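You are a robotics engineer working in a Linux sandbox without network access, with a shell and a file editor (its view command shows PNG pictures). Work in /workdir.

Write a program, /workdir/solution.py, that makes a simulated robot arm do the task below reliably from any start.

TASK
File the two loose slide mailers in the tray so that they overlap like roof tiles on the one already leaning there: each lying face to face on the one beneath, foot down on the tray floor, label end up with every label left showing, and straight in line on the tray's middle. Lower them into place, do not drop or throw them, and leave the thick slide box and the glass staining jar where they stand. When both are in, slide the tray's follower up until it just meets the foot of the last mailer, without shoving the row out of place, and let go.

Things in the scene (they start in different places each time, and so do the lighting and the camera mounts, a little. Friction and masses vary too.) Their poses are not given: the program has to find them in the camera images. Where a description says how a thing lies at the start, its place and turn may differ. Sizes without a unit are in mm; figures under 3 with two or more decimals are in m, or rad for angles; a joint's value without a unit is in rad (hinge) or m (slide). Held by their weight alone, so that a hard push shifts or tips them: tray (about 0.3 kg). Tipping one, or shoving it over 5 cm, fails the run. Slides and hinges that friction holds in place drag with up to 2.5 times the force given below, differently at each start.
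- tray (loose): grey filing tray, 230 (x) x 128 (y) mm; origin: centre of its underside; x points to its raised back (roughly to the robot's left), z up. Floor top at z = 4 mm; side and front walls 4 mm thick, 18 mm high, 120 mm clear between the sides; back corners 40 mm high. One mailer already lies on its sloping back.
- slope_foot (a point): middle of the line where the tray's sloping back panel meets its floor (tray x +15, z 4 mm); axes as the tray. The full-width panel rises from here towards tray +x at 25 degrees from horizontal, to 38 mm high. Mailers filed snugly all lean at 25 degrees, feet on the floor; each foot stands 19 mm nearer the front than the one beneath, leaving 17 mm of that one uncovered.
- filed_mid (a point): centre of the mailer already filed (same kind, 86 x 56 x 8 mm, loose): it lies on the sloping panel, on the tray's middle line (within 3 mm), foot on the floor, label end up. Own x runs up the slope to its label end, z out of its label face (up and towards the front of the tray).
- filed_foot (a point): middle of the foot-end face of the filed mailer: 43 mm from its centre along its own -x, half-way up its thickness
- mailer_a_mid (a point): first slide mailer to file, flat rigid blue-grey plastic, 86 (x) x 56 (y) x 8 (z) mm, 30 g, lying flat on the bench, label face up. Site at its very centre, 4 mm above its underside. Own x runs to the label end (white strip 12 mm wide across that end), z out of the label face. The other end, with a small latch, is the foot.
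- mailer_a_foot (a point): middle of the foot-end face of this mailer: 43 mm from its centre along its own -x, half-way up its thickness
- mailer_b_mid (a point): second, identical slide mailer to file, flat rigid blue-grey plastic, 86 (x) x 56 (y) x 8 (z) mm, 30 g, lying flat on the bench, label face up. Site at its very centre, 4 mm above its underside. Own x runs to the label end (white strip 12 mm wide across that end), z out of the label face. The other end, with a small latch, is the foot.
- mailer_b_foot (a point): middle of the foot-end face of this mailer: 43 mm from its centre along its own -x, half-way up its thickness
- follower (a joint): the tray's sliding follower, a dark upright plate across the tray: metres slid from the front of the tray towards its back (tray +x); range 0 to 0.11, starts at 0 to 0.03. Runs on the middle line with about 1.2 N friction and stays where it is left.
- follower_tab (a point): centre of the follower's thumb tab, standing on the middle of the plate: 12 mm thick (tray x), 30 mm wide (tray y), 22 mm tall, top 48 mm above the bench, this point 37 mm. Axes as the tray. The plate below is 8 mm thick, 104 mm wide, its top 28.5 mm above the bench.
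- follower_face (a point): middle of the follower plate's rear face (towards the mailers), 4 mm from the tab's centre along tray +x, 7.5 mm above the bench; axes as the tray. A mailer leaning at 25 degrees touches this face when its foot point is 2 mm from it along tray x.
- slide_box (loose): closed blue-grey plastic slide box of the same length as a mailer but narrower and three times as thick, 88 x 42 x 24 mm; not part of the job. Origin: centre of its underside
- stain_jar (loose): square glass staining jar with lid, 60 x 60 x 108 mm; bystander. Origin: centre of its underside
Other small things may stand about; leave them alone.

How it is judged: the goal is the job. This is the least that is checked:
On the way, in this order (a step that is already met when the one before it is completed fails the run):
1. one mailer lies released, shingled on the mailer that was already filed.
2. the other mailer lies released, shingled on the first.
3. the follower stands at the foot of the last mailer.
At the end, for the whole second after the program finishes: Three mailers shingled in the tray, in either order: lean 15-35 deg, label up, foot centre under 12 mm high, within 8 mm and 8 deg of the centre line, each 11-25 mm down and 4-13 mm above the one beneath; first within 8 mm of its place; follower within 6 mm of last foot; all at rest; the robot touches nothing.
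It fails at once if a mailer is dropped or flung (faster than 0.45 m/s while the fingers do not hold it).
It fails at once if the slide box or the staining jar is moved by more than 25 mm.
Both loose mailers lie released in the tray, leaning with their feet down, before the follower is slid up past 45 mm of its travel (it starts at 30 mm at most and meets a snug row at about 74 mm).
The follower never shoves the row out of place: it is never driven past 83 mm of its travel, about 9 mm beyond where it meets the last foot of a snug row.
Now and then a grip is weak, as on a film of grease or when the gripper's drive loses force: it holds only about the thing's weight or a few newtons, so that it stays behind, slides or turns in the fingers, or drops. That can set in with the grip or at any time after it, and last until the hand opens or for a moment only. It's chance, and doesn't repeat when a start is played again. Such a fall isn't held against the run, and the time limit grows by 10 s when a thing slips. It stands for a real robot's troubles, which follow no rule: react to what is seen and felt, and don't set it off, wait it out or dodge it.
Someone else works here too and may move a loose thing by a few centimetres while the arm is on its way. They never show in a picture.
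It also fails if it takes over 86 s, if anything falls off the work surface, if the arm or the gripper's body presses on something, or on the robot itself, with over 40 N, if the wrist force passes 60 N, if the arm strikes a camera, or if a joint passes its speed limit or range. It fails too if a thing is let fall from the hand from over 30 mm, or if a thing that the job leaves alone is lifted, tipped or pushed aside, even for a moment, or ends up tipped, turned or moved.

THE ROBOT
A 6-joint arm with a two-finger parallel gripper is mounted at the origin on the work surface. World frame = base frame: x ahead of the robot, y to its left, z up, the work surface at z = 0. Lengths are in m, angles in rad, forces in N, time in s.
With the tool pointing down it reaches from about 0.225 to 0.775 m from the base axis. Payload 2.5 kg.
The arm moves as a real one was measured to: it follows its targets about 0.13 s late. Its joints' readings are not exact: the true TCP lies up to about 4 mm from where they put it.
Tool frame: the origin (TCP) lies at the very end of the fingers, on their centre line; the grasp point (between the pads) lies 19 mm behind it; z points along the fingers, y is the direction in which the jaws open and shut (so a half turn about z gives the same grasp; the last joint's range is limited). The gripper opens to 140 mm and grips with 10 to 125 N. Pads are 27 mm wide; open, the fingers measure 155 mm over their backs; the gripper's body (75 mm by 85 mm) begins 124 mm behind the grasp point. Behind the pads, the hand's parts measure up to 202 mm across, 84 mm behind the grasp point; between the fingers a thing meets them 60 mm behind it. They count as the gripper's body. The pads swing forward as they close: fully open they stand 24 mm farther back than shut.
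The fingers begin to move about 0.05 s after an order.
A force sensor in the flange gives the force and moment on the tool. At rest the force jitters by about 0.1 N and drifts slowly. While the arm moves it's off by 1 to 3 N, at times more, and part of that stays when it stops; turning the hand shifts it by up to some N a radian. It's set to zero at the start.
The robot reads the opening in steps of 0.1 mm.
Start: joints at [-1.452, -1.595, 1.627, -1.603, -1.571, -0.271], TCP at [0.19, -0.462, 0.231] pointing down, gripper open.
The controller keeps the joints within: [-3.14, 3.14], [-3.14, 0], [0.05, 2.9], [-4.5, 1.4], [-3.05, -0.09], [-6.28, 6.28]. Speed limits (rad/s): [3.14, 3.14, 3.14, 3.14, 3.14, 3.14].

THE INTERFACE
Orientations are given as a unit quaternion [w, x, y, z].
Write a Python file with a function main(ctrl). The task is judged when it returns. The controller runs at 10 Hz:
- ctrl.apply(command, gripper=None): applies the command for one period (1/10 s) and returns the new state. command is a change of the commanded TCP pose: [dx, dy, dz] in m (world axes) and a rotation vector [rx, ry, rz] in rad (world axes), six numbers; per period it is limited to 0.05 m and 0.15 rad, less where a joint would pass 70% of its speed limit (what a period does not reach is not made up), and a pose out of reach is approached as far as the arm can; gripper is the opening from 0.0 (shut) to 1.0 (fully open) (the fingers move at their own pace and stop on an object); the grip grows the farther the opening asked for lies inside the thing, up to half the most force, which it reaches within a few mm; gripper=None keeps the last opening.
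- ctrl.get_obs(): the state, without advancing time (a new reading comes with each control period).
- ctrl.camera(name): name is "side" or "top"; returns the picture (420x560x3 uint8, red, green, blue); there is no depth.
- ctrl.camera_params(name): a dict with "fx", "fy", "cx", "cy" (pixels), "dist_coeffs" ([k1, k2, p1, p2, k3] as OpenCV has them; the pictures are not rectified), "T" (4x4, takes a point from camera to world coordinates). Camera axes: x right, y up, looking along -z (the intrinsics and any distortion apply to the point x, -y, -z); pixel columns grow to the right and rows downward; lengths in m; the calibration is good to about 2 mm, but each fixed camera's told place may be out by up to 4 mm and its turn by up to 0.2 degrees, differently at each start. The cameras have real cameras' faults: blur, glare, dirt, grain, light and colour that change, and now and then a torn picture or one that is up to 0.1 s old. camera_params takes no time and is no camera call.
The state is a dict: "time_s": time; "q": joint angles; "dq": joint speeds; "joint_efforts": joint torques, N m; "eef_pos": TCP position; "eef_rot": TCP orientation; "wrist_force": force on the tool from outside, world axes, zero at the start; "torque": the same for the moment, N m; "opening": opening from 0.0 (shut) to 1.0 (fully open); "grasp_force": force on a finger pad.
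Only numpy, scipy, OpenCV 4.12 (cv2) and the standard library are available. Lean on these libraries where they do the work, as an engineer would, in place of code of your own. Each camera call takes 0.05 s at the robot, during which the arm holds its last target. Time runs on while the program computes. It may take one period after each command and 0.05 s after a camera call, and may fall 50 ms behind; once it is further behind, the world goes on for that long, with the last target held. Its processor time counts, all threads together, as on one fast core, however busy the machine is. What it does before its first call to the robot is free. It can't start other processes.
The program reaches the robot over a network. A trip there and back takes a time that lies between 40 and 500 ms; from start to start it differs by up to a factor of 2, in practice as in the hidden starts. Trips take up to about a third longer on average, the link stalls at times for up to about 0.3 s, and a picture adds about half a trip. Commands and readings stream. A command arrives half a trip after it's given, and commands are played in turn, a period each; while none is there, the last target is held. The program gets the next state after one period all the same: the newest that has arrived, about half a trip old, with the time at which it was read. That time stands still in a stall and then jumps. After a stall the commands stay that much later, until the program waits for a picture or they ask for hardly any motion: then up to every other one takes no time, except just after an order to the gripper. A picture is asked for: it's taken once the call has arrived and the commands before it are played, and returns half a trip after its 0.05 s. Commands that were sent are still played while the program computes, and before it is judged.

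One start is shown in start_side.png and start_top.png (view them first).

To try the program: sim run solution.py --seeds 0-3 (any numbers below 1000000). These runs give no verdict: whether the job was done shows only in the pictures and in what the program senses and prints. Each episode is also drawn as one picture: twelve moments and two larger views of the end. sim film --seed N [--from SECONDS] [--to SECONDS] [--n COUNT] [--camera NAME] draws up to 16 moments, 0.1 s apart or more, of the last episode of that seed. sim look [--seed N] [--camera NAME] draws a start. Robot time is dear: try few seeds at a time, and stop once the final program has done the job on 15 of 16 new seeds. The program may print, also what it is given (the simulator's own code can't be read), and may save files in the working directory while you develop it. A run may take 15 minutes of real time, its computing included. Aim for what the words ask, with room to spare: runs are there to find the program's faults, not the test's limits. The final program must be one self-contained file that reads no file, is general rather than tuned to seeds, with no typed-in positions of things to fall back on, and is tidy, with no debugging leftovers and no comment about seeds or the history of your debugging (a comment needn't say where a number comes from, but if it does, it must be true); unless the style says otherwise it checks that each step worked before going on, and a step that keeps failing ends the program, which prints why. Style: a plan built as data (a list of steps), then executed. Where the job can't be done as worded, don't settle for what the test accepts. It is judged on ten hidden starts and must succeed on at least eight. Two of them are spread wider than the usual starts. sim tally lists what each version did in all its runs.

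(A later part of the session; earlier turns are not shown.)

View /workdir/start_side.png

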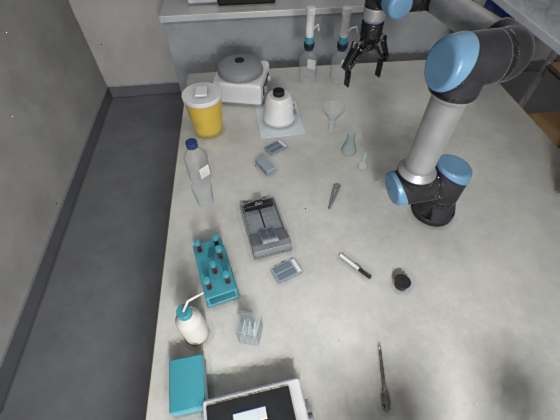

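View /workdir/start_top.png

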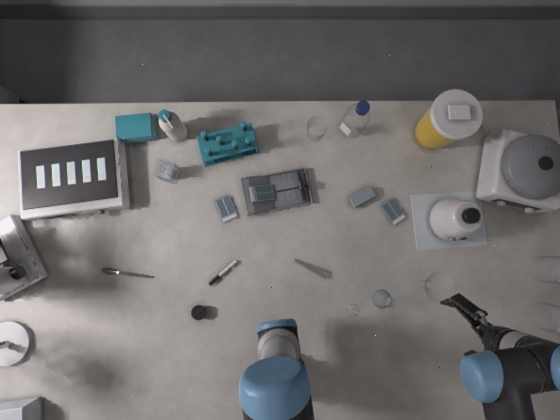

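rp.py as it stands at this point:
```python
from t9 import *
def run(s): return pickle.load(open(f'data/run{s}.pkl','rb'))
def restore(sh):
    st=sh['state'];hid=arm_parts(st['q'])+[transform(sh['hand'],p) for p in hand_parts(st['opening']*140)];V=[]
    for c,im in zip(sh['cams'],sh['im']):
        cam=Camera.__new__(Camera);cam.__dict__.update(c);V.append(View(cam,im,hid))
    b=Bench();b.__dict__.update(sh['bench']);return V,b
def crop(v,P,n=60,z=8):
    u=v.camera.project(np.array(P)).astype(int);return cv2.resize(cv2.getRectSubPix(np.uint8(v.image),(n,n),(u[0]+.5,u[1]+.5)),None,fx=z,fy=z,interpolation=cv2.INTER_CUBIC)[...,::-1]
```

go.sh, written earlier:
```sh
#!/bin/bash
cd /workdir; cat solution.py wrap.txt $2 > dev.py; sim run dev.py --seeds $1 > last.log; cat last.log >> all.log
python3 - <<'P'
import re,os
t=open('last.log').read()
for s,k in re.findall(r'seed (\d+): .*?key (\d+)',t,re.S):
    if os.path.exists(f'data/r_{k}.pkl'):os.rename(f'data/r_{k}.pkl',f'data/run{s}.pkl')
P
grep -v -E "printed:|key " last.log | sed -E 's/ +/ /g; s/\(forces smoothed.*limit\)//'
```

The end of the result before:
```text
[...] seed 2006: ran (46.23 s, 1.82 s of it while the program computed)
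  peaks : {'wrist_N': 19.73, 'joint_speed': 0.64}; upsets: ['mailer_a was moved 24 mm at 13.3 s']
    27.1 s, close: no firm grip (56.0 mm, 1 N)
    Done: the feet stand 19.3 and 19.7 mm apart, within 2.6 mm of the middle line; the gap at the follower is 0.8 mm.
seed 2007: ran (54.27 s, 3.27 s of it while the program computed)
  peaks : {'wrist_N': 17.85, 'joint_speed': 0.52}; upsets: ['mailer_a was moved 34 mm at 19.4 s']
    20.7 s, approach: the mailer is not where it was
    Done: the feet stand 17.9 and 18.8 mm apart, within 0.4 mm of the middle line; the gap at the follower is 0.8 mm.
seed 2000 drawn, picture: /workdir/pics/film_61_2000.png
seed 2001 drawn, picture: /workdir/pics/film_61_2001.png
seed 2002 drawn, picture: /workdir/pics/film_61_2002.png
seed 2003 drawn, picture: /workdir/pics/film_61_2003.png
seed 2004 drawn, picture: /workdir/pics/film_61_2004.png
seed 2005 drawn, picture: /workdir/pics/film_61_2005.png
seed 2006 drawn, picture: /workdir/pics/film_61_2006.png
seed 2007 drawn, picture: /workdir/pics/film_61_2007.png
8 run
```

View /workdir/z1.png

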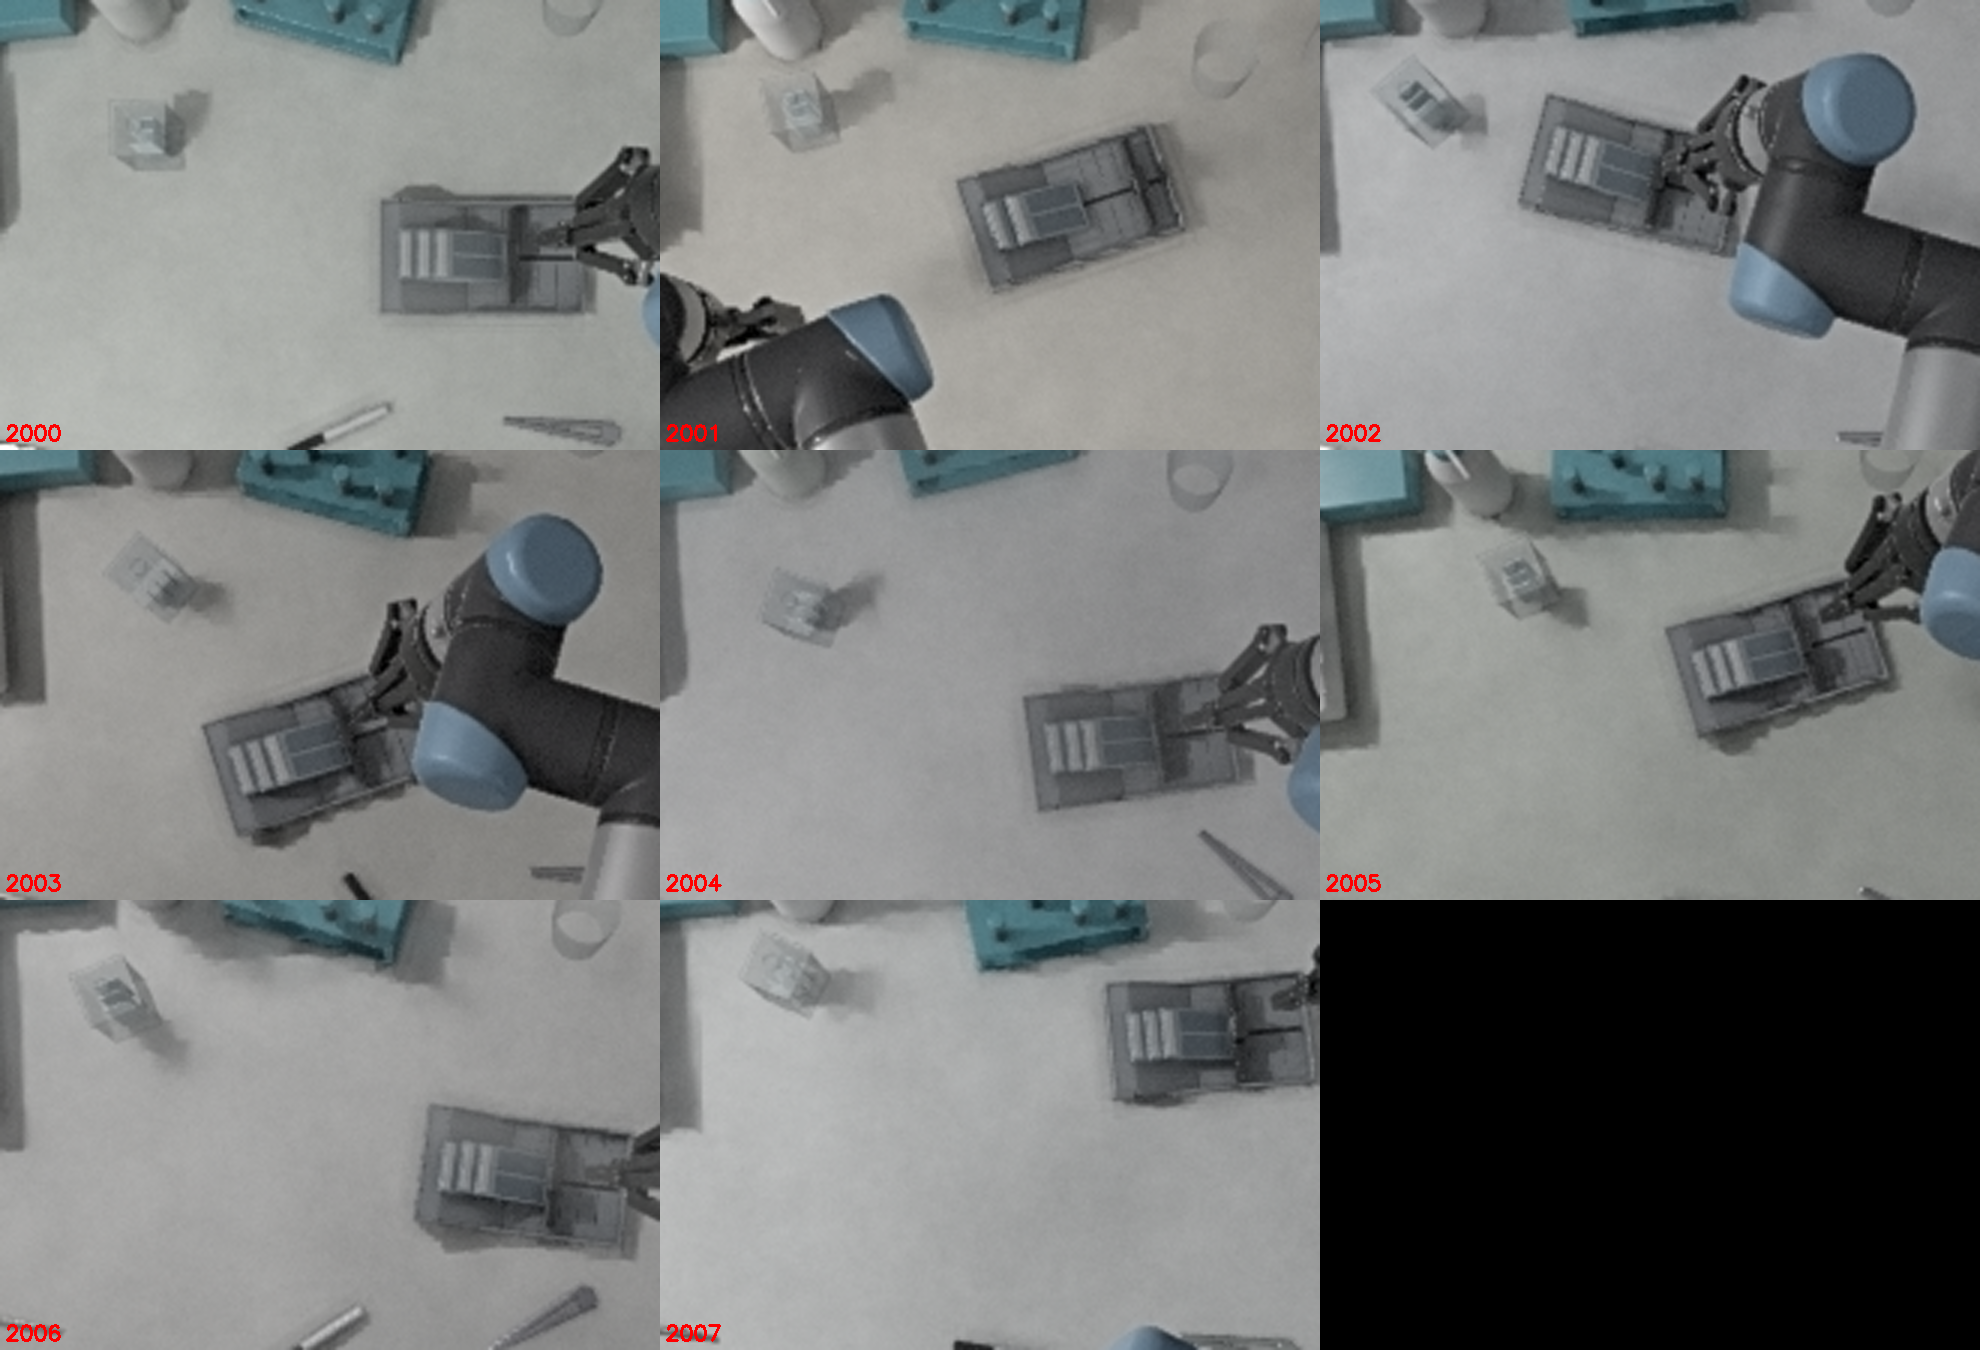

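```bash
cd /workdir; cat > short.txt <<'E'

PLAN[2:] = [Stage("second", FILING[:3], REFILING, 2)]
E
./go.sh 2001 short.txt | tail -9; ./go.sh 2007 short.txt | tail -9; python3 - <<'E'
from rp import *
ims=[]
for s in (2001,2007):
  for sh in run(s)['shots'][5:8]:
    V,b=restore(sh);T=max(b.loose,key=lambda T:T[1,3]);ims+=[crop(v,T[:3,3],80,4) for v in V];print(sh['step'],[round(Window(v,transform(T,MAILER.bounds),2).share,2) for v in V],[round(presence([v],T,[]),2) for v in V])
cv2.imwrite('z1.png',vis.tile(ims,6))
E
```

View /workdir/z1.png

```text
 19.5 lay_down: | feel True -0.1 jaw 67.9/0N
 19.8 inspect: feet [14.97 -8.15] y [-0.91 -0.34] yaw 0.9 fol 23.8 gap 64.2 | tray[-0.1 0.2 -0.1]@0.79 near[-3.3 -0.3 2.5 1.2 -3.8 -1. ] P0.62 P0.62
 22.3 s, approach: the mailer is not where it was
 22.3 approach: moved 0.0 open 76.0 dx 0 clear 29.8 | P0.28 P0.28 P0.05
 27.9 find_again: tray[623.3 43.5 108.5] foot[14.97 -1.32] fol 23.8 [ 455.4 356.5 4. -163.4 -0. 0. ] | tray[ 0.4 -0. -0. ]@0.78 tray[ 0.1 -0. 0. ]@0.79
 34.7 approach: moved 0.5 open 76.0 dx 0 clear 165.2 | P0.28 P0.28 P0.06
 35.9 aim: moved 0.2 open 76.0 dx 0 clear 165.2 | P0.37 P0.30 P0.06 gers[ 4.2 -6.2]@0.62
seed 2001 drawn, picture: /workdir/pics/film_62_2001.png
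1 run
 17.7 lay_down: | feel True -0.9 jaw 67.9/0N
 18.0 inspect: feet [15.15 -2.77] y [ 0.63 -0.13] yaw 0.1 fol 2.3 gap 91.5 | tray[-0.1 0. 0.1]@0.86 near[ 0.9 -0.1 0.7 0.2 -2.6 -0.6] P0.70 P0.70
 20.7 s, approach: the mailer is not where it was
 20.7 approach: moved 0.0 open 76.0 dx 0 clear 170.7 | P0.15 P0.13 P0.11
 26.3 find_again: tray[ 674.3 -105. 96.4] foot[15.15 0.41] fol 2.3 [512.6 327.7 4. 129.4 -0. 0. ] | tray[ 0.2 0. -0.1]@0.85 tray[ 0.1 -0. -0. ]@0.85
 30.0 approach: moved 1.8 open 76.0 dx 0 clear 88.7 | P0.79
 31.2 aim: moved 0.3 open 76.0 dx 0 clear 88.7 | P0.80 gers[ 2.9 -2.1]@0.95
seed 2007 drawn, picture: /workdir/pics/film_63_2007.png
1 run
approach [0.0, 0.89] [0.0, np.float64(0.28)]
find_again [0.0, 0.89] [0.0, np.float64(0.28)]
find_again [1.0, 1.0] [np.float64(0.46), np.float64(0.45)]
approach [0.0, 0.79] [0.0, np.float64(0.11)]
find_again [0.0, 0.79] [0.0, np.float64(0.11)]
find_again [1.0, 1.0] [np.float64(0.02), np.float64(0.11)]
```

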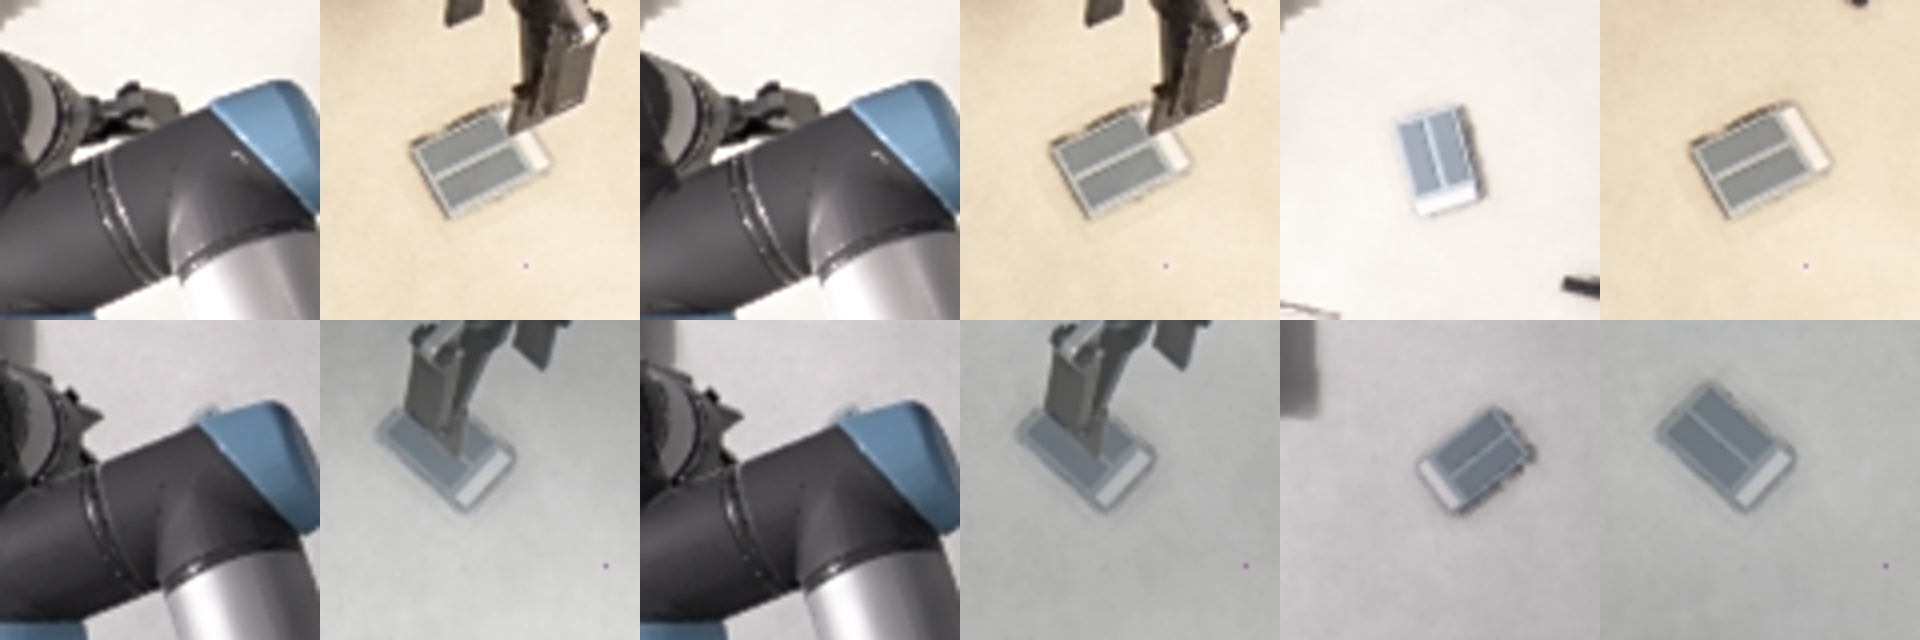

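```bash
cd /workdir; grep -A14 "seed 2001: ran" all.log | sed -E 's/ +/ /g' | tail -13; cat > t13.py <<'E'
from rp import *
import glob
def P(V,T,bd,halo,ridge):
    W=windows_on(V,transform(T,MAILER.bounds),2)
    if not W:return 0
    return np.average([1-w.misfit(([(HALO,T)] if halo else [])+bd+[(MAILER,T)],ridge)/w.misfit(bd+[(MAILER,shifted(T,(500,0,0)))],ridge) for w in W],weights=[len(w.data) for w in W])
A=[]
for f in glob.glob('data/run[0-9]*.pkl'):
    for sh in pickle.load(open(f,'rb'))['shots']:
        if sh['step']=='aim':
            V,b=restore(sh);T=b.loose[0]
            if not lies_flat(T):continue
            bd=b.backdrop(T);T=fit_flat(V,planar(T),bd);F=fit_flat(V,planar(end_for_end(T)),bd);G=fit_flat(V,planar(T@pose(20)),bd,3)
            A.append([[P(V,X,bd,h,r) for h in(0,1) for r in(15,4)]+[shows_face(V,X)] for X in(T,F,G)])
A=np.array(A);print(len(A));print('true low',np.sort(A[:,0],0)[:5]);print('flip margin',np.sort(A[:,0]-A[:,1],0)[:4]);print('shift',np.sort(A[:,2],0)[-4:])
ims=[]
for st in('line_up','inspect'):
  sh=[x for x in run(2001)['shots'] if x['step']==st][0];V,b=restore(sh)
  E=sh['hand']@np.linalg.inv(sh['grip'][0]) if st=='line_up' else b.loose[0];H=fit_near(V,E,b.scene(),HELD)
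  print(st,[unpose(between(E,fit_near([v],E,b.scene(),HELD)))[:3] for v in V])
  for v in V:ims+=show(v,b.scene()+[(MAILER,H)],transform(H,MAILER.bounds),54,8,12)
cv2.imwrite('z1.png',vis.tile(ims,4))
for n,st,c in run(2001)['ticks']:
    if n=='lay_down' and c[2,3]<30:print('%.1f z %.1f %.1f f'%(st['time_s'],c[2,3],st['eef_pos'][2]*1e3),st['wrist_force'].round(1),'%.1f %.0f'%(st['opening']*140,st['grasp_force']))
E
python3 t13.py
```

View /workdir/z1.png

```text
53
true low [[0.29 0.35 0.43 0.49 0.  ]
 [0.37 0.41 0.44 0.52 0.  ]
 [0.51 0.53 0.59 0.62 0.  ]
 [0.54 0.55 0.63 0.68 0.  ]
 [0.54 0.56 0.66 0.7  0.  ]]
flip margin [[ 0.02  0.03 -0.02 -0.01 -1.  ]
 [ 0.03  0.04  0.02  0.02  0.  ]
 [ 0.04  0.06  0.06  0.07  0.  ]
 [ 0.06  0.06  0.1   0.08  0.  ]]
shift [[0.46 0.46 0.48 0.5  1.  ]
 [0.47 0.47 0.5  0.52 1.  ]
 [0.47 0.49 0.51 0.53 1.  ]
 [0.52 0.53 0.52 0.54 1.  ]]
line_up [array([ 3.51, -0.65, -1.64]), array([ 3.83,  0.63, -1.81])]
inspect [array([-2.75, -0.03,  1.39]), array([-4.08, -0.49,  1.93])]
16.0 z 27.7 42.5 f [ 4.  -5.3 -1.1] 53.5 41
16.1 z 27.7 32.2 f [ 5.  -4.3 -2.3] 53.5 41
16.2 z 27.7 28.7 f [ 4.2 -4.4 -2. ] 53.5 41
16.3 z 27.7 27.9 f [ 4.3 -4.2 -1.5] 53.5 41
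16.4 z 27.7 27.7 f [ 4.1 -4.2 -1.1] 53.5 41
16.5 z 27.7 27.7 f [ 4.5 -4.2 -1. ] 53.5 41
16.6 z 26.8 27.6 f [ 4.4 -4.  -0.8] 53.5 41
16.7 z 26.5 27.3 f [ 4.3 -4.5 -0.8] 53.5 41
16.8 z 26.2 26.8 f [ 4.3 -4.6 -0.7] 53.5 41
16.9 z 25.9 26.4 f [ 3.9 -4.9 -0.8] 53.5 41
17.0 z 25.6 26.1 f [ 3.8 -5.  -0.9] 53.5 41
17.1 z 25.3 25.8 f [ 3.6 -4.9 -0.9] 53.5 41
17.2 z 25.0 25.5 f [ 4.  -5.2 -0.8] 53.5 41
17.3 z 24.7 25.2 f [ 3.6 -5.3 -0.9] 53.5 41
17.4 z 24.4 24.9 f [ 3.8 -5.  -0.7] 53.5 41
17.5 z 24.1 24.6 f [ 3.8 -5.5 -0.3] 53.5 41
17.6 z 23.8 24.3 f [ 3.8 -5.3 -0.2] 53.5 41
17.7 z 23.5 24.0 f [ 3.2 -4.9  0.9] 53.5 41
17.8 z 23.2 23.8 f [ 3.  -4.6  2.2] 53.5 41
17.9 z 23.8 23.6 f [ 2.6 -4.8  3.5] 53.5 41
18.0 z 23.8 23.7 f [ 2.8 -4.7  2.4] 53.5 41
18.1 z 23.8 23.7 f [ 3.8 -5.3 -0.2] 61.7 0
18.2 z 23.8 23.8 f [ 3.7 -5.  -0.4] 67.9 0
18.3 z 27.6 23.8 f [ 3.8 -4.5 -0.8] 67.9 0
```

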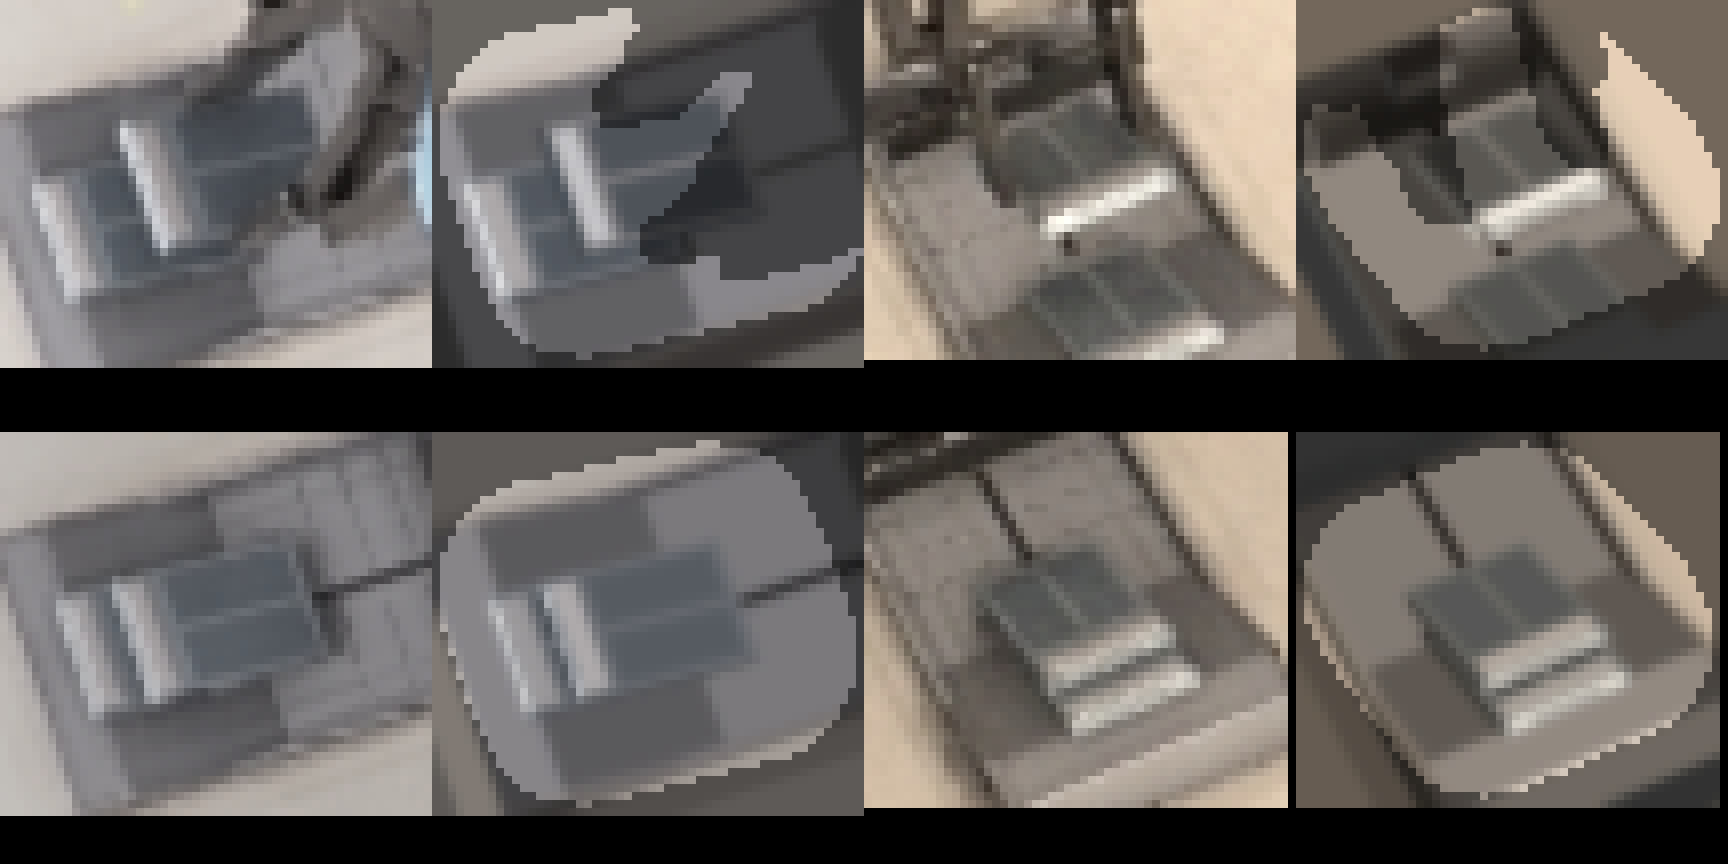

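```bash
cd /workdir && sed -n 1,680p solution.py
```

```bash
cd /workdir && sed -n 680,1010p solution.py
```

```bash
cd /workdir && sed -n '1010,$p' solution.py; cat ed.py go.sh wrap.txt rp.py ends.py t13.py t6.py; ls data
```

```text
"""File two slide mailers like roof tiles in the tray, then slide the follower up to them.

Things are located by fitting small polygon models to both camera pictures. Heights come from
touch. The job itself is the list PLAN at the end of the file. Lengths are in mm, poses are 4x4.
"""
from collections import namedtuple

import cv2
import numpy as np
from scipy.optimize import lsq_linear
from scipy.spatial import ConvexHull
from scipy.spatial.transform import Rotation

cv2.setNumThreads(1)

# ---------------------------------------------------------------- geometry

LENGTH, WIDTH, THICK = 86.0, 56.0, 8.0          # a mailer
LEAN = np.radians(25)
PITCH = THICK / np.sin(LEAN)                    # from foot to foot in a snug row
FLOOR, SLOPE_FOOT = 4.0, 15.0                   # in the tray's frame
FOLLOWER_HOME = -100.0                          # tray x of the follower's face at no travel
FOLLOWER_LIMIT = 79.0                           # the travel beyond which it is never slid
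TAB_TOP = 48.0
JAR_SIDE, JAR_LID, JAR_TOP = 60.0, 87.0, 108.0
TRAVEL_HEIGHT = JAR_TOP + 22


def pose(x=0.0, y=0.0, z=0.0, yaw=0.0, lean=0.0, roll=0.0):
    """A positive lean raises the +x end."""
    T = np.eye(4)
    if yaw or lean or roll:
        T[:3, :3] = Rotation.from_euler("ZYX", [yaw, -lean, roll]).as_matrix()
    T[:3, 3] = x, y, z
    return T


def unpose(T):
    yaw, pitch, roll = Rotation.from_matrix(T[:3, :3]).as_euler("ZYX")
    return np.array([*T[:3, 3], yaw, -pitch, roll])


def planar(T):
    """The (x, y, yaw) of a pose."""
    return unpose(T)[[0, 1, 3]]


def between(A, B):
    """Pose B in the frame of pose A."""
    return np.linalg.solve(A, B)


def shifted(T, by):
    return pose(*by) @ T


def transform(T, points):
    return np.asarray(points, float) @ T[:3, :3].T + T[:3, 3]


def corners(xs, ys, zs):
    return np.array([(x, y, z) for x in xs for y in ys for z in zs], float)


def leaning(foot, y=0.0, yaw=0.0):
    """Tray-frame pose of a filed mailer whose lower foot edge stands on the floor at x = foot."""
    return pose(foot, y, FLOOR, yaw, LEAN) @ pose(LENGTH / 2, 0, THICK / 2)


def foot_edge(T):
    return transform(T, [-LENGTH / 2, 0, -THICK / 2])


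# ---------------------------------------------------------------- models

Model = namedtuple("Model", "quads paints greys bounds")
BENCH_GREY = 1.5
GREYS = dict(floor=1.0, slope=0.85, shelf=1.05, slot=0.3, rim=1.0, wall=0.75, shade=1.3, gloom=0.5,
             plate=0.3, tab=0.3, tag=0.8, shell=1.15, edge=0.9, panel=0.8, label=1.6, spine=1.5, print=1.1,
             box=1.1, finger=0.3)


def model(faces, bounds=None):
    """Faces are (paint, quad), drawn in order. Each paint's colour is read from the picture."""
    names, paints = np.unique([name for name, _ in faces], return_inverse=True)
    greys = [GREYS[name.split()[0]] for name in names]
    return Model(np.array([quad for _, quad in faces], float), paints, greys, bounds)


def patch(paint, x0, x1, y0, y1, z0, z1=None):
    """An upward face, rising from z0 at x0 to z1 at x1."""
    z1 = z0 if z1 is None else z1
    return [(paint, [(x0, y0, z0), (x1, y0, z1), (x1, y1, z1), (x0, y1, z0)])]


def wall(paint, a, b, z, top_a, top_b=None):
    """An upright face that looks to the right of the way from a to b."""
    return [(paint, [(*a, z), (*b, z), (*b, top_a if top_b is None else top_b), (*a, top_a)])]


def block(paint, x0, x1, y0, y1, z0, z1):
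    """The four upright faces of a block."""
    ring = [(x0, y0), (x1, y0), (x1, y1), (x0, y1), (x0, y0)]
    return [wall(f"{paint} side {i}", ring[i], ring[i + 1], z0, z1)[0] for i in range(4)]


def halo(a, b, reach, z):
    return model(patch("shade 0", -a - reach, 0, -b, b, z) + patch("shade 1", 0, a + reach, -b, b, z)
                 + patch("shade 2", -a, a, 0, b + reach, z) + patch("shade 3", -a, a, -b - reach, 0, z))


def tray_faces():
    rim = [(-115, 18), (38, 18), (87, 40), (115, 40)]
    runs = list(zip(rim, rim[1:]))
    faces = (patch("shade front", -127, -115, -64, 64, 0) + patch("shade back", 115, 135, -64, 64, 0)
             + patch("shade left", -115, 115, 64, 80, 0) + patch("shade right", -115, 115, -80, -64, 0)
             + patch("floor", -111, 15, -60, 60, 4) + patch("slot", -111, 3, -2.2, 2.2, 4)
             + wall("wall in front", (-111, -60), (-111, 60), 4, 18))
    for (x0, z0), (x1, z1) in runs:
        faces += wall("wall in left", (x0, 60), (x1, 60), 4, z0, z1)
        faces += wall("wall in right", (x1, -60), (x0, -60), 4, z1, z0)
    faces += patch("slope", 15, 88, -60, 60, 4, 38) + patch("shelf", 88, 115, -60, 60, 38, 40)
    for i, ((x0, z0), (x1, z1)) in enumerate(runs):
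        faces += wall("wall out left", (x1, 64), (x0, 64), 0, z1, z0)
        faces += wall("wall out right", (x0, -64), (x1, -64), 0, z0, z1)
        faces += patch(f"rim {i}", x0, x1, 60, 64, z0, z1) + patch(f"rim {i}", x0, x1, -64, -60, z0, z1)
    return (faces + wall("wall out front", (-115, 64), (-115, -64), 0, 18)
            + wall("wall out back", (115, -64), (115, 64), 0, 40) + patch("rim 0", -115, -111, -64, 64, 18))


MAILER = model(block("edge", -43, 43, -28, 28, -4, 4) + patch("shell", -43, 43, -28, 28, 4)
               + patch("panel", -37.5, 24.3, 2.3, 24.2, 4) + patch("panel", -37.5, 24.3, -24.2, -2.3, 4)
               + patch("label", 30, 41, -24.5, 24.5, 4) + wall("spine", (43, -24.5), (43, 24.5), -2.5, 4)
               + wall("print", (43, -15), (43, 15), -2.5, 1.5),
               corners((-43, 43), (-28, 28), (-4, 4)))
TRAY = model(tray_faces(), np.vstack([corners((-115, 115), (-64, 64), (0, 18)),
                                      corners((88, 115), (-64, 64), (40,))]))
TRAY_CORE = np.maximum(TRAY.bounds, (-60, -64, 0))      # without the end at which the follower starts
FOLLOWER = model(block("plate", -8, 0, -52, 52, 4, 28.5) + patch("plate", -8, 0, -52, 52, 28.5),
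                 np.vstack([corners((-10, 8), (-52, 52), (4, 28.5)), corners((-10, 2), (-15, 15), (48,))]))
FOLLOWER_EDGE = corners((0, 9), (-52, 52), (4, 14))
EDGE_SHORTFALL = 1.4                            # the gap that still shows when the follower touches a foot
TAB = model(patch("plate", -8, 0, -52, 52, 28.5) + block("tab", -10, 2, -15, 15, 26, 48)
            + patch("tab", -10, 2, -15, 15, 48) + wall("tag", (2, -13), (2, 13), 30.5, 42))
BOX = model(block("edge", -44, 44, -21, 21, 0, 24) + patch("box", -44, 44, -21, 21, 24),
            corners((-44, 44), (-21, 21), (0, 24)))

# Shadows: behind the follower (of unit length), at the foot of the row and around loose things.
GLOOM = model(patch("gloom", 0, 1, -60, 60, 4) + patch("slot", 0, 1, -2.2, 2.2, 4))
FOOT_SHADE = model(patch("wall", -8, 0, -28, 28, 4))
HALO, BOX_HALO = halo(44, 29, 4, -4), halo(45, 22, 13, 0)


def fingers_model(opening):
    """The dark fingers look a little leaner and shorter than they are."""
    y, z = opening / 2, setback(opening)
    faces = []
    for back, z0, z1 in ((6.5, z + 2, z + 38), (13, z + 38, z + 70)):
        faces += block("finger", -12.5, 12.5, y + 1, y + back, z0, z1)
        faces += block("finger", -12.5, 12.5, -y - back, -y - 1, z0, z1)
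    return model(faces, corners((-13.5, 13.5), (-y - 7.5, y + 7.5), (z, z + 25)))


# ---------------------------------------------------------------- the robot's shape

LINKS = [(162.5, 0, 90), (0, -425, 0), (0, -392.2, 0), (133.3, 0, 90), (99.7, 0, -90), (99.6, 0, 0)]
FLIP = np.diag([1.0, -1.0, -1.0, 1.0])          # the hand frame is the tool frame with z up
SPAN = 140.0
BALL = Rotation.create_group("I").apply([0.36, 0.48, 0.8])


def hand_pose(state):
    T = pose(*1000 * np.asarray(state["eef_pos"]))
    T[:3, :3] = Rotation.from_quat(state["eef_rot"], scalar_first=True).as_matrix()
    return T @ FLIP


def setback(opening):
    """How far behind the TCP the fingertips stand: they swing on 100 mm links."""
    return np.sqrt(100 ** 2 - 5 ** 2) - np.sqrt(100 ** 2 - (opening / 2 - 5) ** 2)


def hand_parts(opening):
    """Corner points, in the hand frame, of both fingers, knuckles and linkages."""
    y, z = opening / 2, setback(opening)
    half = [corners((-13.5, 13.5), (y, y + 7.5), (z, z + 35)),
            corners((-13.5, 13.5), (y, y + 15), (z + 35, z + 70)),
            np.vstack([corners((-18, 18), (y - 3, y + 34), (z + 66, z + 80)),
                       corners((-19, 19), (5, 69), (165,))])]
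    return half + [part * (1, -1, 1) for part in half]


def arm_parts(q):
    """Points around each of the arm's links, from its Denavit-Hartenberg table."""
    frames = [pose(yaw=np.pi)]
    for angle, (d, a, twist) in zip(q, LINKS):
        frames.append(frames[-1] @ pose(z=d, yaw=angle) @ pose(a, roll=np.radians(twist)))
    tubes = [(1, 138, 2, 138, 68), (2, 190, 2, -50, 68), (2, 7, 3, 7, 50), (3, -20, 4, 0, 48),
             (4, -20, 5, 0, 48), (5, -20, 6, 0, 48), (6, 0, 6, 65, 44)]
    return [np.vstack([transform(frames[i], (0, 0, a) + radius * BALL),
                       transform(frames[j], (0, 0, b) + radius * BALL)]) for i, a, j, b, radius in tubes]


# ---------------------------------------------------------------- pictures

class Camera:
    def __init__(self, name, params):
        self.name = name
        self.focal = np.array([params["fx"], params["fy"]])
        self.centre = np.array([params["cx"], params["cy"]])
        self.distortion = params["dist_coeffs"]
        self.T = np.array(params["T"], float) @ FLIP
        self.T[:3, 3] *= 1000

    def project(self, points):
        """As cv2.projectPoints, without the cost of its Jacobian."""
        p = (points - self.T[:3, 3]) @ self.T[:3, :3]
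        x, y = (np.clip(p[..., i] / np.maximum(p[..., 2], 1), -1.2, 1.2) for i in (0, 1))
        k1, k2, p1, p2, k3 = self.distortion
        r = x * x + y * y
        gain = 1 + r * (k1 + r * (k2 + r * k3))
        return np.stack([x * gain + 2 * p1 * x * y + p2 * (r + 2 * x * x),
                         y * gain + 2 * p2 * x * y + p1 * (r + 2 * y * y)], -1) * self.focal + self.centre


def fill_hull(mask, pixels, value):
    cv2.fillConvexPoly(mask, cv2.convexHull(np.round(pixels * 16).astype(np.int32)), value, shift=4)


class View:
    """A picture, with a mask of what the given convex bodies leave visible in it."""

    def __init__(self, camera, image, hiding):
        self.camera, self.image = camera, np.float32(image)
        visible = np.ones(image.shape[:2], np.uint8)
        for hull in hiding:
            fill_hull(visible, camera.project(hull), 0)
        self.visible = cv2.erode(visible, np.ones((3, 3), np.uint8))

    def without(self, hiding):
        view = View(self.camera, self.image, hiding)
        view.visible &= self.visible
        return view

    def plan(self, points):
        """The picture and its mask, sampled at a grid of world points."""
        at = np.float32(self.camera.project(points))
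        return (cv2.remap(self.image, at, None, cv2.INTER_LINEAR, borderMode=cv2.BORDER_REPLICATE),
                cv2.remap(self.visible, at, None, cv2.INTER_NEAREST))


class Window:
    """The part of a view around some world points, in which models are drawn and compared."""
    FINE, BLUR = 6, 0.55

    def __init__(self, view, points, margin):
        self.camera = view.camera
        mask = np.zeros_like(view.visible)
        fill_hull(mask, self.camera.project(points), 1)
        mask = cv2.dilate(mask, cv2.getStructuringElement(cv2.MORPH_ELLIPSE, (2 * margin + 1,) * 2))
        whole = max(cv2.countNonZero(mask), 1)
        mask &= view.visible
        self.share = cv2.countNonZero(mask) / whole
        if self.share > 0:
            x, y, self.w, self.h = cv2.boundingRect(cv2.dilate(mask, None))
            self.origin = np.array([x, y])
            self.mask = np.float32(mask[y:y + self.h, x:x + self.w])
            self.inside = self.mask > 0
            self.support = cv2.blur(self.mask, (7, 7))[self.inside, None]
            self.data = self.detail(view.image[y:y + self.h, x:x + self.w]).mean(1)

    def detail(self, layers):
        """Pixel rows with most of the slow shading (shadow, glare, dirt) taken out."""
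        slow = cv2.blur(layers * self.mask[..., None], (7, 7)).reshape(layers.shape)[self.inside] / self.support
        return layers[self.inside] - 0.8 * slow

    def draw(self, scene, canvas, colours):
        first = np.cumsum([1] + [len(m.greys) for m, _ in scene])
        paints = np.concatenate([m.paints + k for (m, _), k in zip(scene, first)])
        quads = self.camera.project(np.concatenate([transform(T, m.quads) for m, T in scene]))
        a, b = quads[:, 2] - quads[:, 0], quads[:, 3] - quads[:, 1]
        facing = a[:, 0] * b[:, 1] < a[:, 1] * b[:, 0]
        quads = np.round(((quads - self.origin + 0.5) * self.FINE - 0.5) * 16).astype(np.int32)
        for quad, paint in zip(quads[facing], paints[facing]):
            cv2.fillConvexPoly(canvas, quad, colours[paint], shift=4)
        return canvas

    def coverage(self, scene):
        """How much of each pixel each paint covers; paint 0 is the background."""
        count, n = 1 + sum(len(m.greys) for m, _ in scene), self.FINE
        labels = self.draw(scene, np.zeros((self.h * n, self.w * n), np.uint8), range(count))
        bins = np.arange(self.h * self.w).reshape(self.h, 1, self.w, 1) * count
        cover = np.bincount((labels.reshape(self.h, n, self.w, n) + bins).ravel(), minlength=bins.size * count)
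        return cv2.GaussianBlur(np.float32(cover.reshape(self.h, self.w, count)) / n ** 2, (3, 3), self.BLUR)

    def render(self, scene, colours):
        fine = self.draw(scene, np.zeros((self.h * self.FINE, self.w * self.FINE), np.float32), colours)
        return cv2.GaussianBlur(cv2.resize(fine, (self.w, self.h), interpolation=cv2.INTER_AREA), (3, 3), self.BLUR)

    def paint(self, scene):
        """The paints' coverage as a matrix, and their usual greys under this picture's light."""
        A = np.float64(self.detail(self.coverage(scene)))
        usual = np.concatenate([[BENCH_GREY]] + [m.greys for m, _ in scene])
        basis = np.column_stack([usual, np.ones_like(usual), np.arange(len(usual)) == 0])
        return A, basis @ lsq_linear(A @ basis, self.data, ([0, -np.inf, -np.inf], np.inf), "bvls").x

    def misfit(self, scene, ridge=15.0):
        A, usual = self.paint(scene)
        error = self.data - A @ usual
        return error @ error - error @ A @ np.linalg.solve(A.T @ A + ridge * np.eye(len(usual)), A.T @ error) + 1

    def linearise(self, scene, nudged, ridge):
        """Weighted Jacobian and residual with the paints' greys solved out, and the share explained."""
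        (A, usual), data = self.paint(scene), self.data
        weight = np.ones(len(data))
        for _ in range(3):
            Aw = A.T * weight
            normal = Aw @ A + ridge * np.eye(len(usual))
            greys = np.linalg.solve(normal, Aw @ data + ridge * usual)
            residual = data - A @ greys
            noise = max(1.5 * np.median(np.abs(residual)), 1.0)
            weight = 1 / (1 + (residual / (2.5 * noise)) ** 2)
< truncated lines 323-365 >
...SPACE = (250, 790), (-520, 520)             # the stretch of bench ahead that the arm can work on


def grid(xs, ys, z, cell=CELL):
    X, Y = np.meshgrid(np.arange(*xs, cell), np.arange(*ys, cell))
    return np.dstack([X, Y, np.full_like(X, z)])


# Rough looks from above, to search with: (x0, x1, y0, y1, grey, warmth); the first is the surround.
MAILER_LOOK = [(-49, 49, -34, 34, 1.5, 0), (-43, 43, -28, 28, 1.2, -0.7), (-37, 25, -24, 24, 0.85, -1),
               (-37, 25, -2, 2, 1.15, -1), (31, 42, -25, 25, 1.7, -0.2)]
FACE_LOOK = [(-44, 44, -29, 29, 1.1, -0.5), *MAILER_LOOK[1:]]      # a mailer against any background
TRAY_LOOK = [(-127, 127, -76, 76, 1.5, 0), (-118, 115, -64, 64, 0.9, -0.2), (15, 88, -60, 60, 0.75, -0.2),
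             (-105, 3, -2, 2, 0.3, -0.2), (-111, -88, -56, 56, 0.45, -0.2), (12, 78, -28, 28, 0.75, -1),
             (78, 90, -26, 26, 1.4, -0.3)]
BOX_LOOK = [(-64, 64, -41, 41, 1.5, 0), (-48, 48, -25, 25, 1.1, -0.4), (-44, 44, -21, 21, 1.1, -1)]


def grey(image):
    return cv2.transform(image, np.full((1, 3), 1 / 3))


def warmth(image):
    """Low where the picture is bluish, whatever its brightness."""
    return (image[..., 0] - image[..., 2]) / (grey(image) + 20)


def around(T, reach):
    return (T[0, 3] - reach, T[0, 3] + reach), (T[1, 3] - reach, T[1, 3] + reach)


def search(view, area, z, look, yaws, count, colour=1.0):
    """The few best (x, y, yaw) within an area at which a look correlates with the picture."""
    half, fine = int(np.hypot(look[0][1], look[0][3]) / CELL) + 1, 4
    size = 2 * half + 1
    points = grid(*np.add(area, (-half * CELL, half * CELL)), z)
    plan, visible = view.plan(points)
    if not visible.any():
        return []
    plan[visible == 0] = np.median(plan[visible > 0][::7], 0)
    channels = [c - c.mean() for c in (grey(plan) / grey(plan).mean(), 4 * warmth(plan))]

    def sprite(shapes, yaw):
        canvas = np.zeros((size * fine, size * fine, 3), np.float32)
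        for x0, x1, y0, y1, *values in shapes:
            outline = transform(pose(yaw=yaw), corners((x0, x1), (y0, y1), (0,)))[:, :2]
            fill_hull(canvas, (outline / CELL + half + 0.5) * fine - 0.5, (1, *values))
        return cv2.split(cv2.resize(canvas, (size, size), interpolation=cv2.INTER_AREA))

    def correlate(image, kernel):
        return cv2.matchTemplate(image, kernel, cv2.TM_CCORR)

    scores, spreads = [], {}
    for yaw in yaws:
        mask, *templates = sprite(look, yaw)
        n, key = mask.sum(), round(np.degrees(yaw)) % 180
        if key not in spreads:
            spreads[key] = [np.sqrt(np.abs(correlate(c * c, mask) - correlate(c, mask) ** 2 / n) + n * 0.05 ** 2)
                            for c in channels]
        templates = [t - mask * t.sum() / n for t in templates]
        scores.append(sum(correlate(c, t * (weight / np.linalg.norm(t))) / spread
                          for c, t, spread, weight in zip(channels, templates, spreads[key], (1.0, colour))))
    best, which, found = np.max(scores, 0), np.argmax(scores, 0), []
    for _ in range(count):
        _, score, _, (col, row) = cv2.minMaxLoc(best)
        if score > 0.25 * (1 + colour):
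            found.append(np.array([*points[row + half, col + half, :2], yaws[which[row, col]]]))
        cv2.circle(best, (col, row), half // 2, -1, -1)
    return found


def search_jar(views, area):
    """Pose of the jar: the square of edges at lid height on which both cameras agree."""
    cell = 2.5
    points = grid(*area, JAR_LID, cell)
    reach = JAR_SIDE / 2 / cell
    fields = []
    for view in views:
        plan, visible = view.plan(points)
        plan = cv2.GaussianBlur(grey(plan), (0, 0), 0.7)
        gx, gy = (cv2.Sobel(plan, -1, *order, scale=1 / 8) for order in ((1, 0), (0, 1)))
        power = gx * gx + gy * gy
        gain = visible / (power + 4 * np.median(power) + 0.5)
        fields.append(((gx * gx - gy * gy) * gain, 2 * gx * gy * gain))
    yaws, scores = np.radians(np.arange(0, 90, 7.5)), []
    for yaw in yaws:
        sides = []
        for angle in (yaw, yaw + np.pi / 2):
            c, s = np.cos(angle), np.sin(angle)
            line = np.zeros((27, 27), np.uint8)
            ends = [np.round(16 * (13 + k * 0.9 * reach * np.array([-s, c]))).astype(int) for k in (-1, 1)]
            cv2.line(line, *ends, 255, 1, cv2.LINE_AA, 4)
            for along, across in fields:
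                edge = cv2.addWeighted(along, np.cos(2 * angle), across, np.sin(2 * angle), 0)
                edge = cv2.filter2D(edge, -1, line / line.sum())
                sides += [cv2.warpAffine(edge, np.array([[1, 0, k * c], [0, 1, k * s]]), edge.shape[::-1])
                          for k in (-reach, reach)]
        scores.append(np.mean(sides, 0) - 0.5 * np.std(sides, 0))
    k, row, col = np.unravel_index(np.argmax(scores), np.shape(scores))
    return pose(*points[row, col, :2], 0, yaws[k])


def best_of(fits):
    return max(fits, key=lambda f: f.score, default=Fit(None, 0.0))


def distance(A, B):
    return np.linalg.norm(A[:2, 3] - B[:2, 3])


def fit_flat(views, start, backdrop=(), rounds=8):
    """The pose of a mailer that lies flat on the bench, fitted from a rough (x, y, yaw)."""
    def place(x):
        return pose(x[0], x[1], THICK / 2, x[2])
    f = fit(views, lambda x: [(HALO, place(x)), *backdrop, (MAILER, place(x))], start, (1, 1, TURN),
            transform(place(start), MAILER.bounds), rounds=rounds)
    return place(f.x)


# Prior deviations of a mailer's (x, y, z, yaw, lean, roll), in steps of 1 mm or TURN.
HELD = np.array([8, 8, 0.3, 0.5, 0.01, 0.01])
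RESTING = np.array([8, 8, 0.3, 8, 0.4, 0.4])
FREE = np.full(6, 8.0)


def fit_free(views, start, backdrop, spread, rounds=10):
    """The pose of a mailer in any attitude, fitted from a start pose."""
    f = fit(views, lambda x: [*backdrop, (MAILER, pose(*x))], unpose(start), (1, 1, 1, TURN, TURN, TURN),
            transform(start, MAILER.bounds), spread, rounds)
    return pose(*f.x)


class Witness:
    """Judges mailer poses near a given one against the same pixels."""

    def __init__(self, views, near, backdrop, slack=0.0):
        points = corners((-43 - slack, 43 + slack), (-28, 28), (-4, 4))
        self.windows, self.backdrop = windows_on(views, transform(near, points), 2), backdrop
        self.empty = self.misfits(shifted(near, (500, 0, 0)))

    def misfits(self, T):
        return np.array([w.misfit([*self.backdrop, (MAILER, T)]) for w in self.windows])

    def __call__(self, T):
        """How much better the pictures are explained with a mailer at T than without it (up to 1)."""
        if not self.windows:
            return 0.0
        return np.average(1 - self.misfits(T) / self.empty, weights=[len(w.data) for w in self.windows])


def presence(views, T, backdrop):
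    return Witness(views, T, backdrop)(T)


def shows_face(views, T, contrast=1.05):
    """Whether the light rib between the dark panels shows. A mailer's underside and the box are plain."""
    lines = transform(T, corners(np.linspace(-32, 19, 18), (-11, 0, 11), (4,)).reshape(18, 3, 3))
    for view in views:
        plan, visible = view.plan(lines)
        rows = grey(plan)[visible.all(1)]
        if len(rows) >= 8 and np.median(rows[:, 1] / (rows[:, ::2].max(1) + 1)) > contrast:
            return True
    return False


def fit_near(views, expected, backdrop, spread):
    """Fit a mailer of about known attitude. Its stripes can mislead, so first scan along it."""
    ahead = pose(yaw=unpose(expected)[3])[:3, 0]
    start = max((shifted(expected, ahead * d) for d in range(-10, 11, 2)), key=Witness(views, expected, backdrop, 8))
    return fit_free(views, start, backdrop, spread)


def unless_askew(views, T, backdrop, margin):
    """Pose T, unless a mailer in a freely fitted attitude explains the pictures clearly better."""
    free, witness = fit_free(views, T, backdrop, FREE), Witness(views, T, backdrop)
    return fit_free(views, free, backdrop, FREE) if witness(free) > witness(T) + margin else T


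def resting(x, y, yaw, boxes):
    """The pose in which a mailer would rest there, on the bench or on the tops of the boxes."""
    T = pose(x, y, 0, yaw)
    underside = corners(np.linspace(-43, 43, 26), np.linspace(-28, 28, 17), (-THICK / 2,))
    for _ in range(2):
        points = transform(T, underside) * (1, 1, 0)
        for top, a, b in boxes:
            height = (top[:3, 3] - points * (1, 1, 0)) @ top[:3, 2] / top[2, 2]
            local = transform(np.linalg.inv(top), np.column_stack([points[:, :2], height]))
            points[:, 2] = np.maximum(points[:, 2], height * np.all(np.abs(local[:, :2]) <= (a, b), axis=1))
        planes = ConvexHull(np.vstack([points, (x, y, -50)])).equations
        planes = planes[planes[:, 2] > 0.1]
        heights = -(planes[:, 3] + planes[:, :2] @ (x, y)) / planes[:, 2]
        normal = planes[heights.argmin(), :3] @ pose(yaw=yaw)[:3, :3]
        T = pose(x, y, heights.min() + THICK / 2 / normal[2], yaw,
                 np.arctan2(-normal[0], normal[2]), -np.arcsin(normal[1]))
    return T


def end_for_end(T):
    """The pose that puts a mailer's dark panels in the same place, with the label at the other end."""
    return T @ pose(-12, yaw=np.pi)


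# ---------------------------------------------------------------- what is where

class Trouble(Exception):
    """A step did not work."""


def require(condition, complaint):
    if not condition:
        raise Trouble(complaint)


class Bench:
    """The poses of things, in the frame on which the two cameras agree."""
    SEEN, SURE = 0.35, 0.5                      # a mailer's presence if it may be there, and if it is

    def __init__(self):
        self.tray = self.box = self.jar = None
        self.travel = 15.0                      # of the follower
        self.row = [leaning(SLOPE_FOOT)]        # filed mailers, in the tray's frame
        self.loose = []

    def scene(self, tray=None, travel=None, row=None):
        tray = self.tray if tray is None else tray
        travel = self.travel if travel is None else travel
        row = self.row if row is None else row
        follower = tray @ pose(FOLLOWER_HOME + travel)
        return [(TRAY, tray), (GLOOM, tray @ pose(-111) @ np.diag([7 + travel, 1, 1, 1])),
                (FOOT_SHADE, tray @ pose(*foot_edge(row[-1])[:2])), (FOLLOWER, follower),
                *[(MAILER, tray @ T) for T in row], (TAB, follower)]

    def backdrop(self, near):
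        return ((self.scene() if distance(near, self.tray) < 230 else [])
                + ([(BOX, self.box)] if self.by_box(near) else []))

    def by_box(self, T):
        return self.box is not None and distance(T, self.box) < 85

    def fit_tray(self, views, T, rounds):
        """The fit's x is the tray's pose."""
        def place(x):
            return T @ pose(x[0], x[1], 0, x[2])
        f = fit(views, lambda x: self.scene(place(x)), np.zeros(3), (1, 1, 0.01), transform(T, TRAY_CORE),
                rounds=rounds)
        return f._replace(x=place(f.x))

    def catch_tray(self, views, start):
        """Fit the tray from a rough (x, y, yaw). Shadows mislead along its length, so try several starts."""
        T = pose(*start[:2], 0, start[2])
        T = self.fit_tray(views, T, 3).x
        windows = windows_on(views, transform(T, TRAY_CORE), 2)
        T = min((T @ pose(x) for x in range(-10, 11, 2)), key=lambda P: sum(w.misfit(self.scene(P)) for w in windows))
        return self.fit_tray(views, T, 6)

    def find_tray(self, views):
        """First sight of the tray. Each camera is then shifted so that both see the filed mailer alike."""
        starts = search(views[0], WORKSPACE, 15, TRAY_LOOK, np.radians(np.arange(36, 145, 6)), 2)
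        rough = best_of([self.fit_tray(views[:1], pose(x, y, 0, yaw), 3) for x, y, yaw in starts])
        require(rough.score > 0.25, "the tray is not to be seen")
        fits = [self.catch_tray([view], planar(rough.x)) for view in views]
        require(min(f.score for f in fits) > 0.3 and distance(fits[0].x, fits[1].x) < 20,
                "the cameras disagree about the tray")
        filed = []
        for view, f in zip(views, fits):
            self.tray, self.row = f.x, [leaning(SLOPE_FOOT)]
            self.track_last([view])
            filed.append(self.tray @ self.row[0])
        middle = np.mean(filed, 0)[:3, 3]
        for view, T in zip(views, filed):
            view.camera.T[:3, 3] += middle - T[:3, 3]
        self.tray = shifted(self.tray, middle - filed[-1][:3, 3])
        self.track_follower(views, np.arange(0, 33, 4))

    def track_tray(self, views):
        found = self.fit_tray(views, self.tray, 4)
        if found.score < 0.5 or distance(found.x, self.tray) > 3:
            yaws = unpose(self.tray)[3] + np.radians(np.arange(-24, 25, 6))
            starts = [s for v in views for s in search(v, around(self.tray, 80), 15, TRAY_LOOK, yaws, 1)]
            moved = best_of([self.catch_tray(views, s) for s in [planar(found.x), *starts]])
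            found = moved if moved.score > found.score + 0.05 else found
        require(found.score > 0.3, "lost sight of the tray")
        self.tray = found.x

    def track_last(self, views):
        """Measure the last mailer of the row again, taking it to lean as it should."""
        start = (*foot_edge(self.row[-1])[:2], unpose(self.row[-1])[3])
        f = fit(views, lambda x: self.scene(row=[*self.row[:-1], leaning(*x)]), start, (1, 1, TURN),
                transform(self.tray @ self.row[-1], MAILER.bounds), spread=5.0)
        self.row[-1] = leaning(*f.x)

    def track_follower(self, views, guesses):
        """Find the follower in the side view, and measure it at its lower edge, which shadows spoil least."""
        side = views[-1:]
        points = np.vstack([transform(self.tray @ pose(FOLLOWER_HOME + t), FOLLOWER.bounds) for t in guesses])
        window = Window(side[0], points, 2)
        require(window.share > 0.25, "the follower is hidden")
        start = min(guesses, key=lambda t: window.misfit(self.scene(travel=t)))
        f = fit(side, lambda x: self.scene(travel=x[0]), [start], [1],
                transform(self.tray @ pose(FOLLOWER_HOME + start), FOLLOWER_EDGE), margin=1)
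        require(f.score > 0.4, "the follower is not to be seen")
        self.travel = f.x[0] + EDGE_SHORTFALL

    def gap(self):
        """From the follower's face to the nearest corner of the last foot."""
        return transform(self.row[-1], MAILER.bounds)[:, 0].min() - FOLLOWER_HOME - self.travel

    def over_tray(self, T, margin):
        x, y = between(self.tray, T)[:2, 3]
        return abs(x) < 115 + margin and abs(y) < 64 + margin

    def catch_mailer(self, views, eye, start):
        """Fit a mailer from a rough (x, y, yaw) seen from eye, either way round. The score is its presence."""
        T = pose(*start[:2], THICK / 2, start[2])
        backdrop = self.backdrop(T)
        if self.over_tray(T, 55) or self.by_box(T):
```

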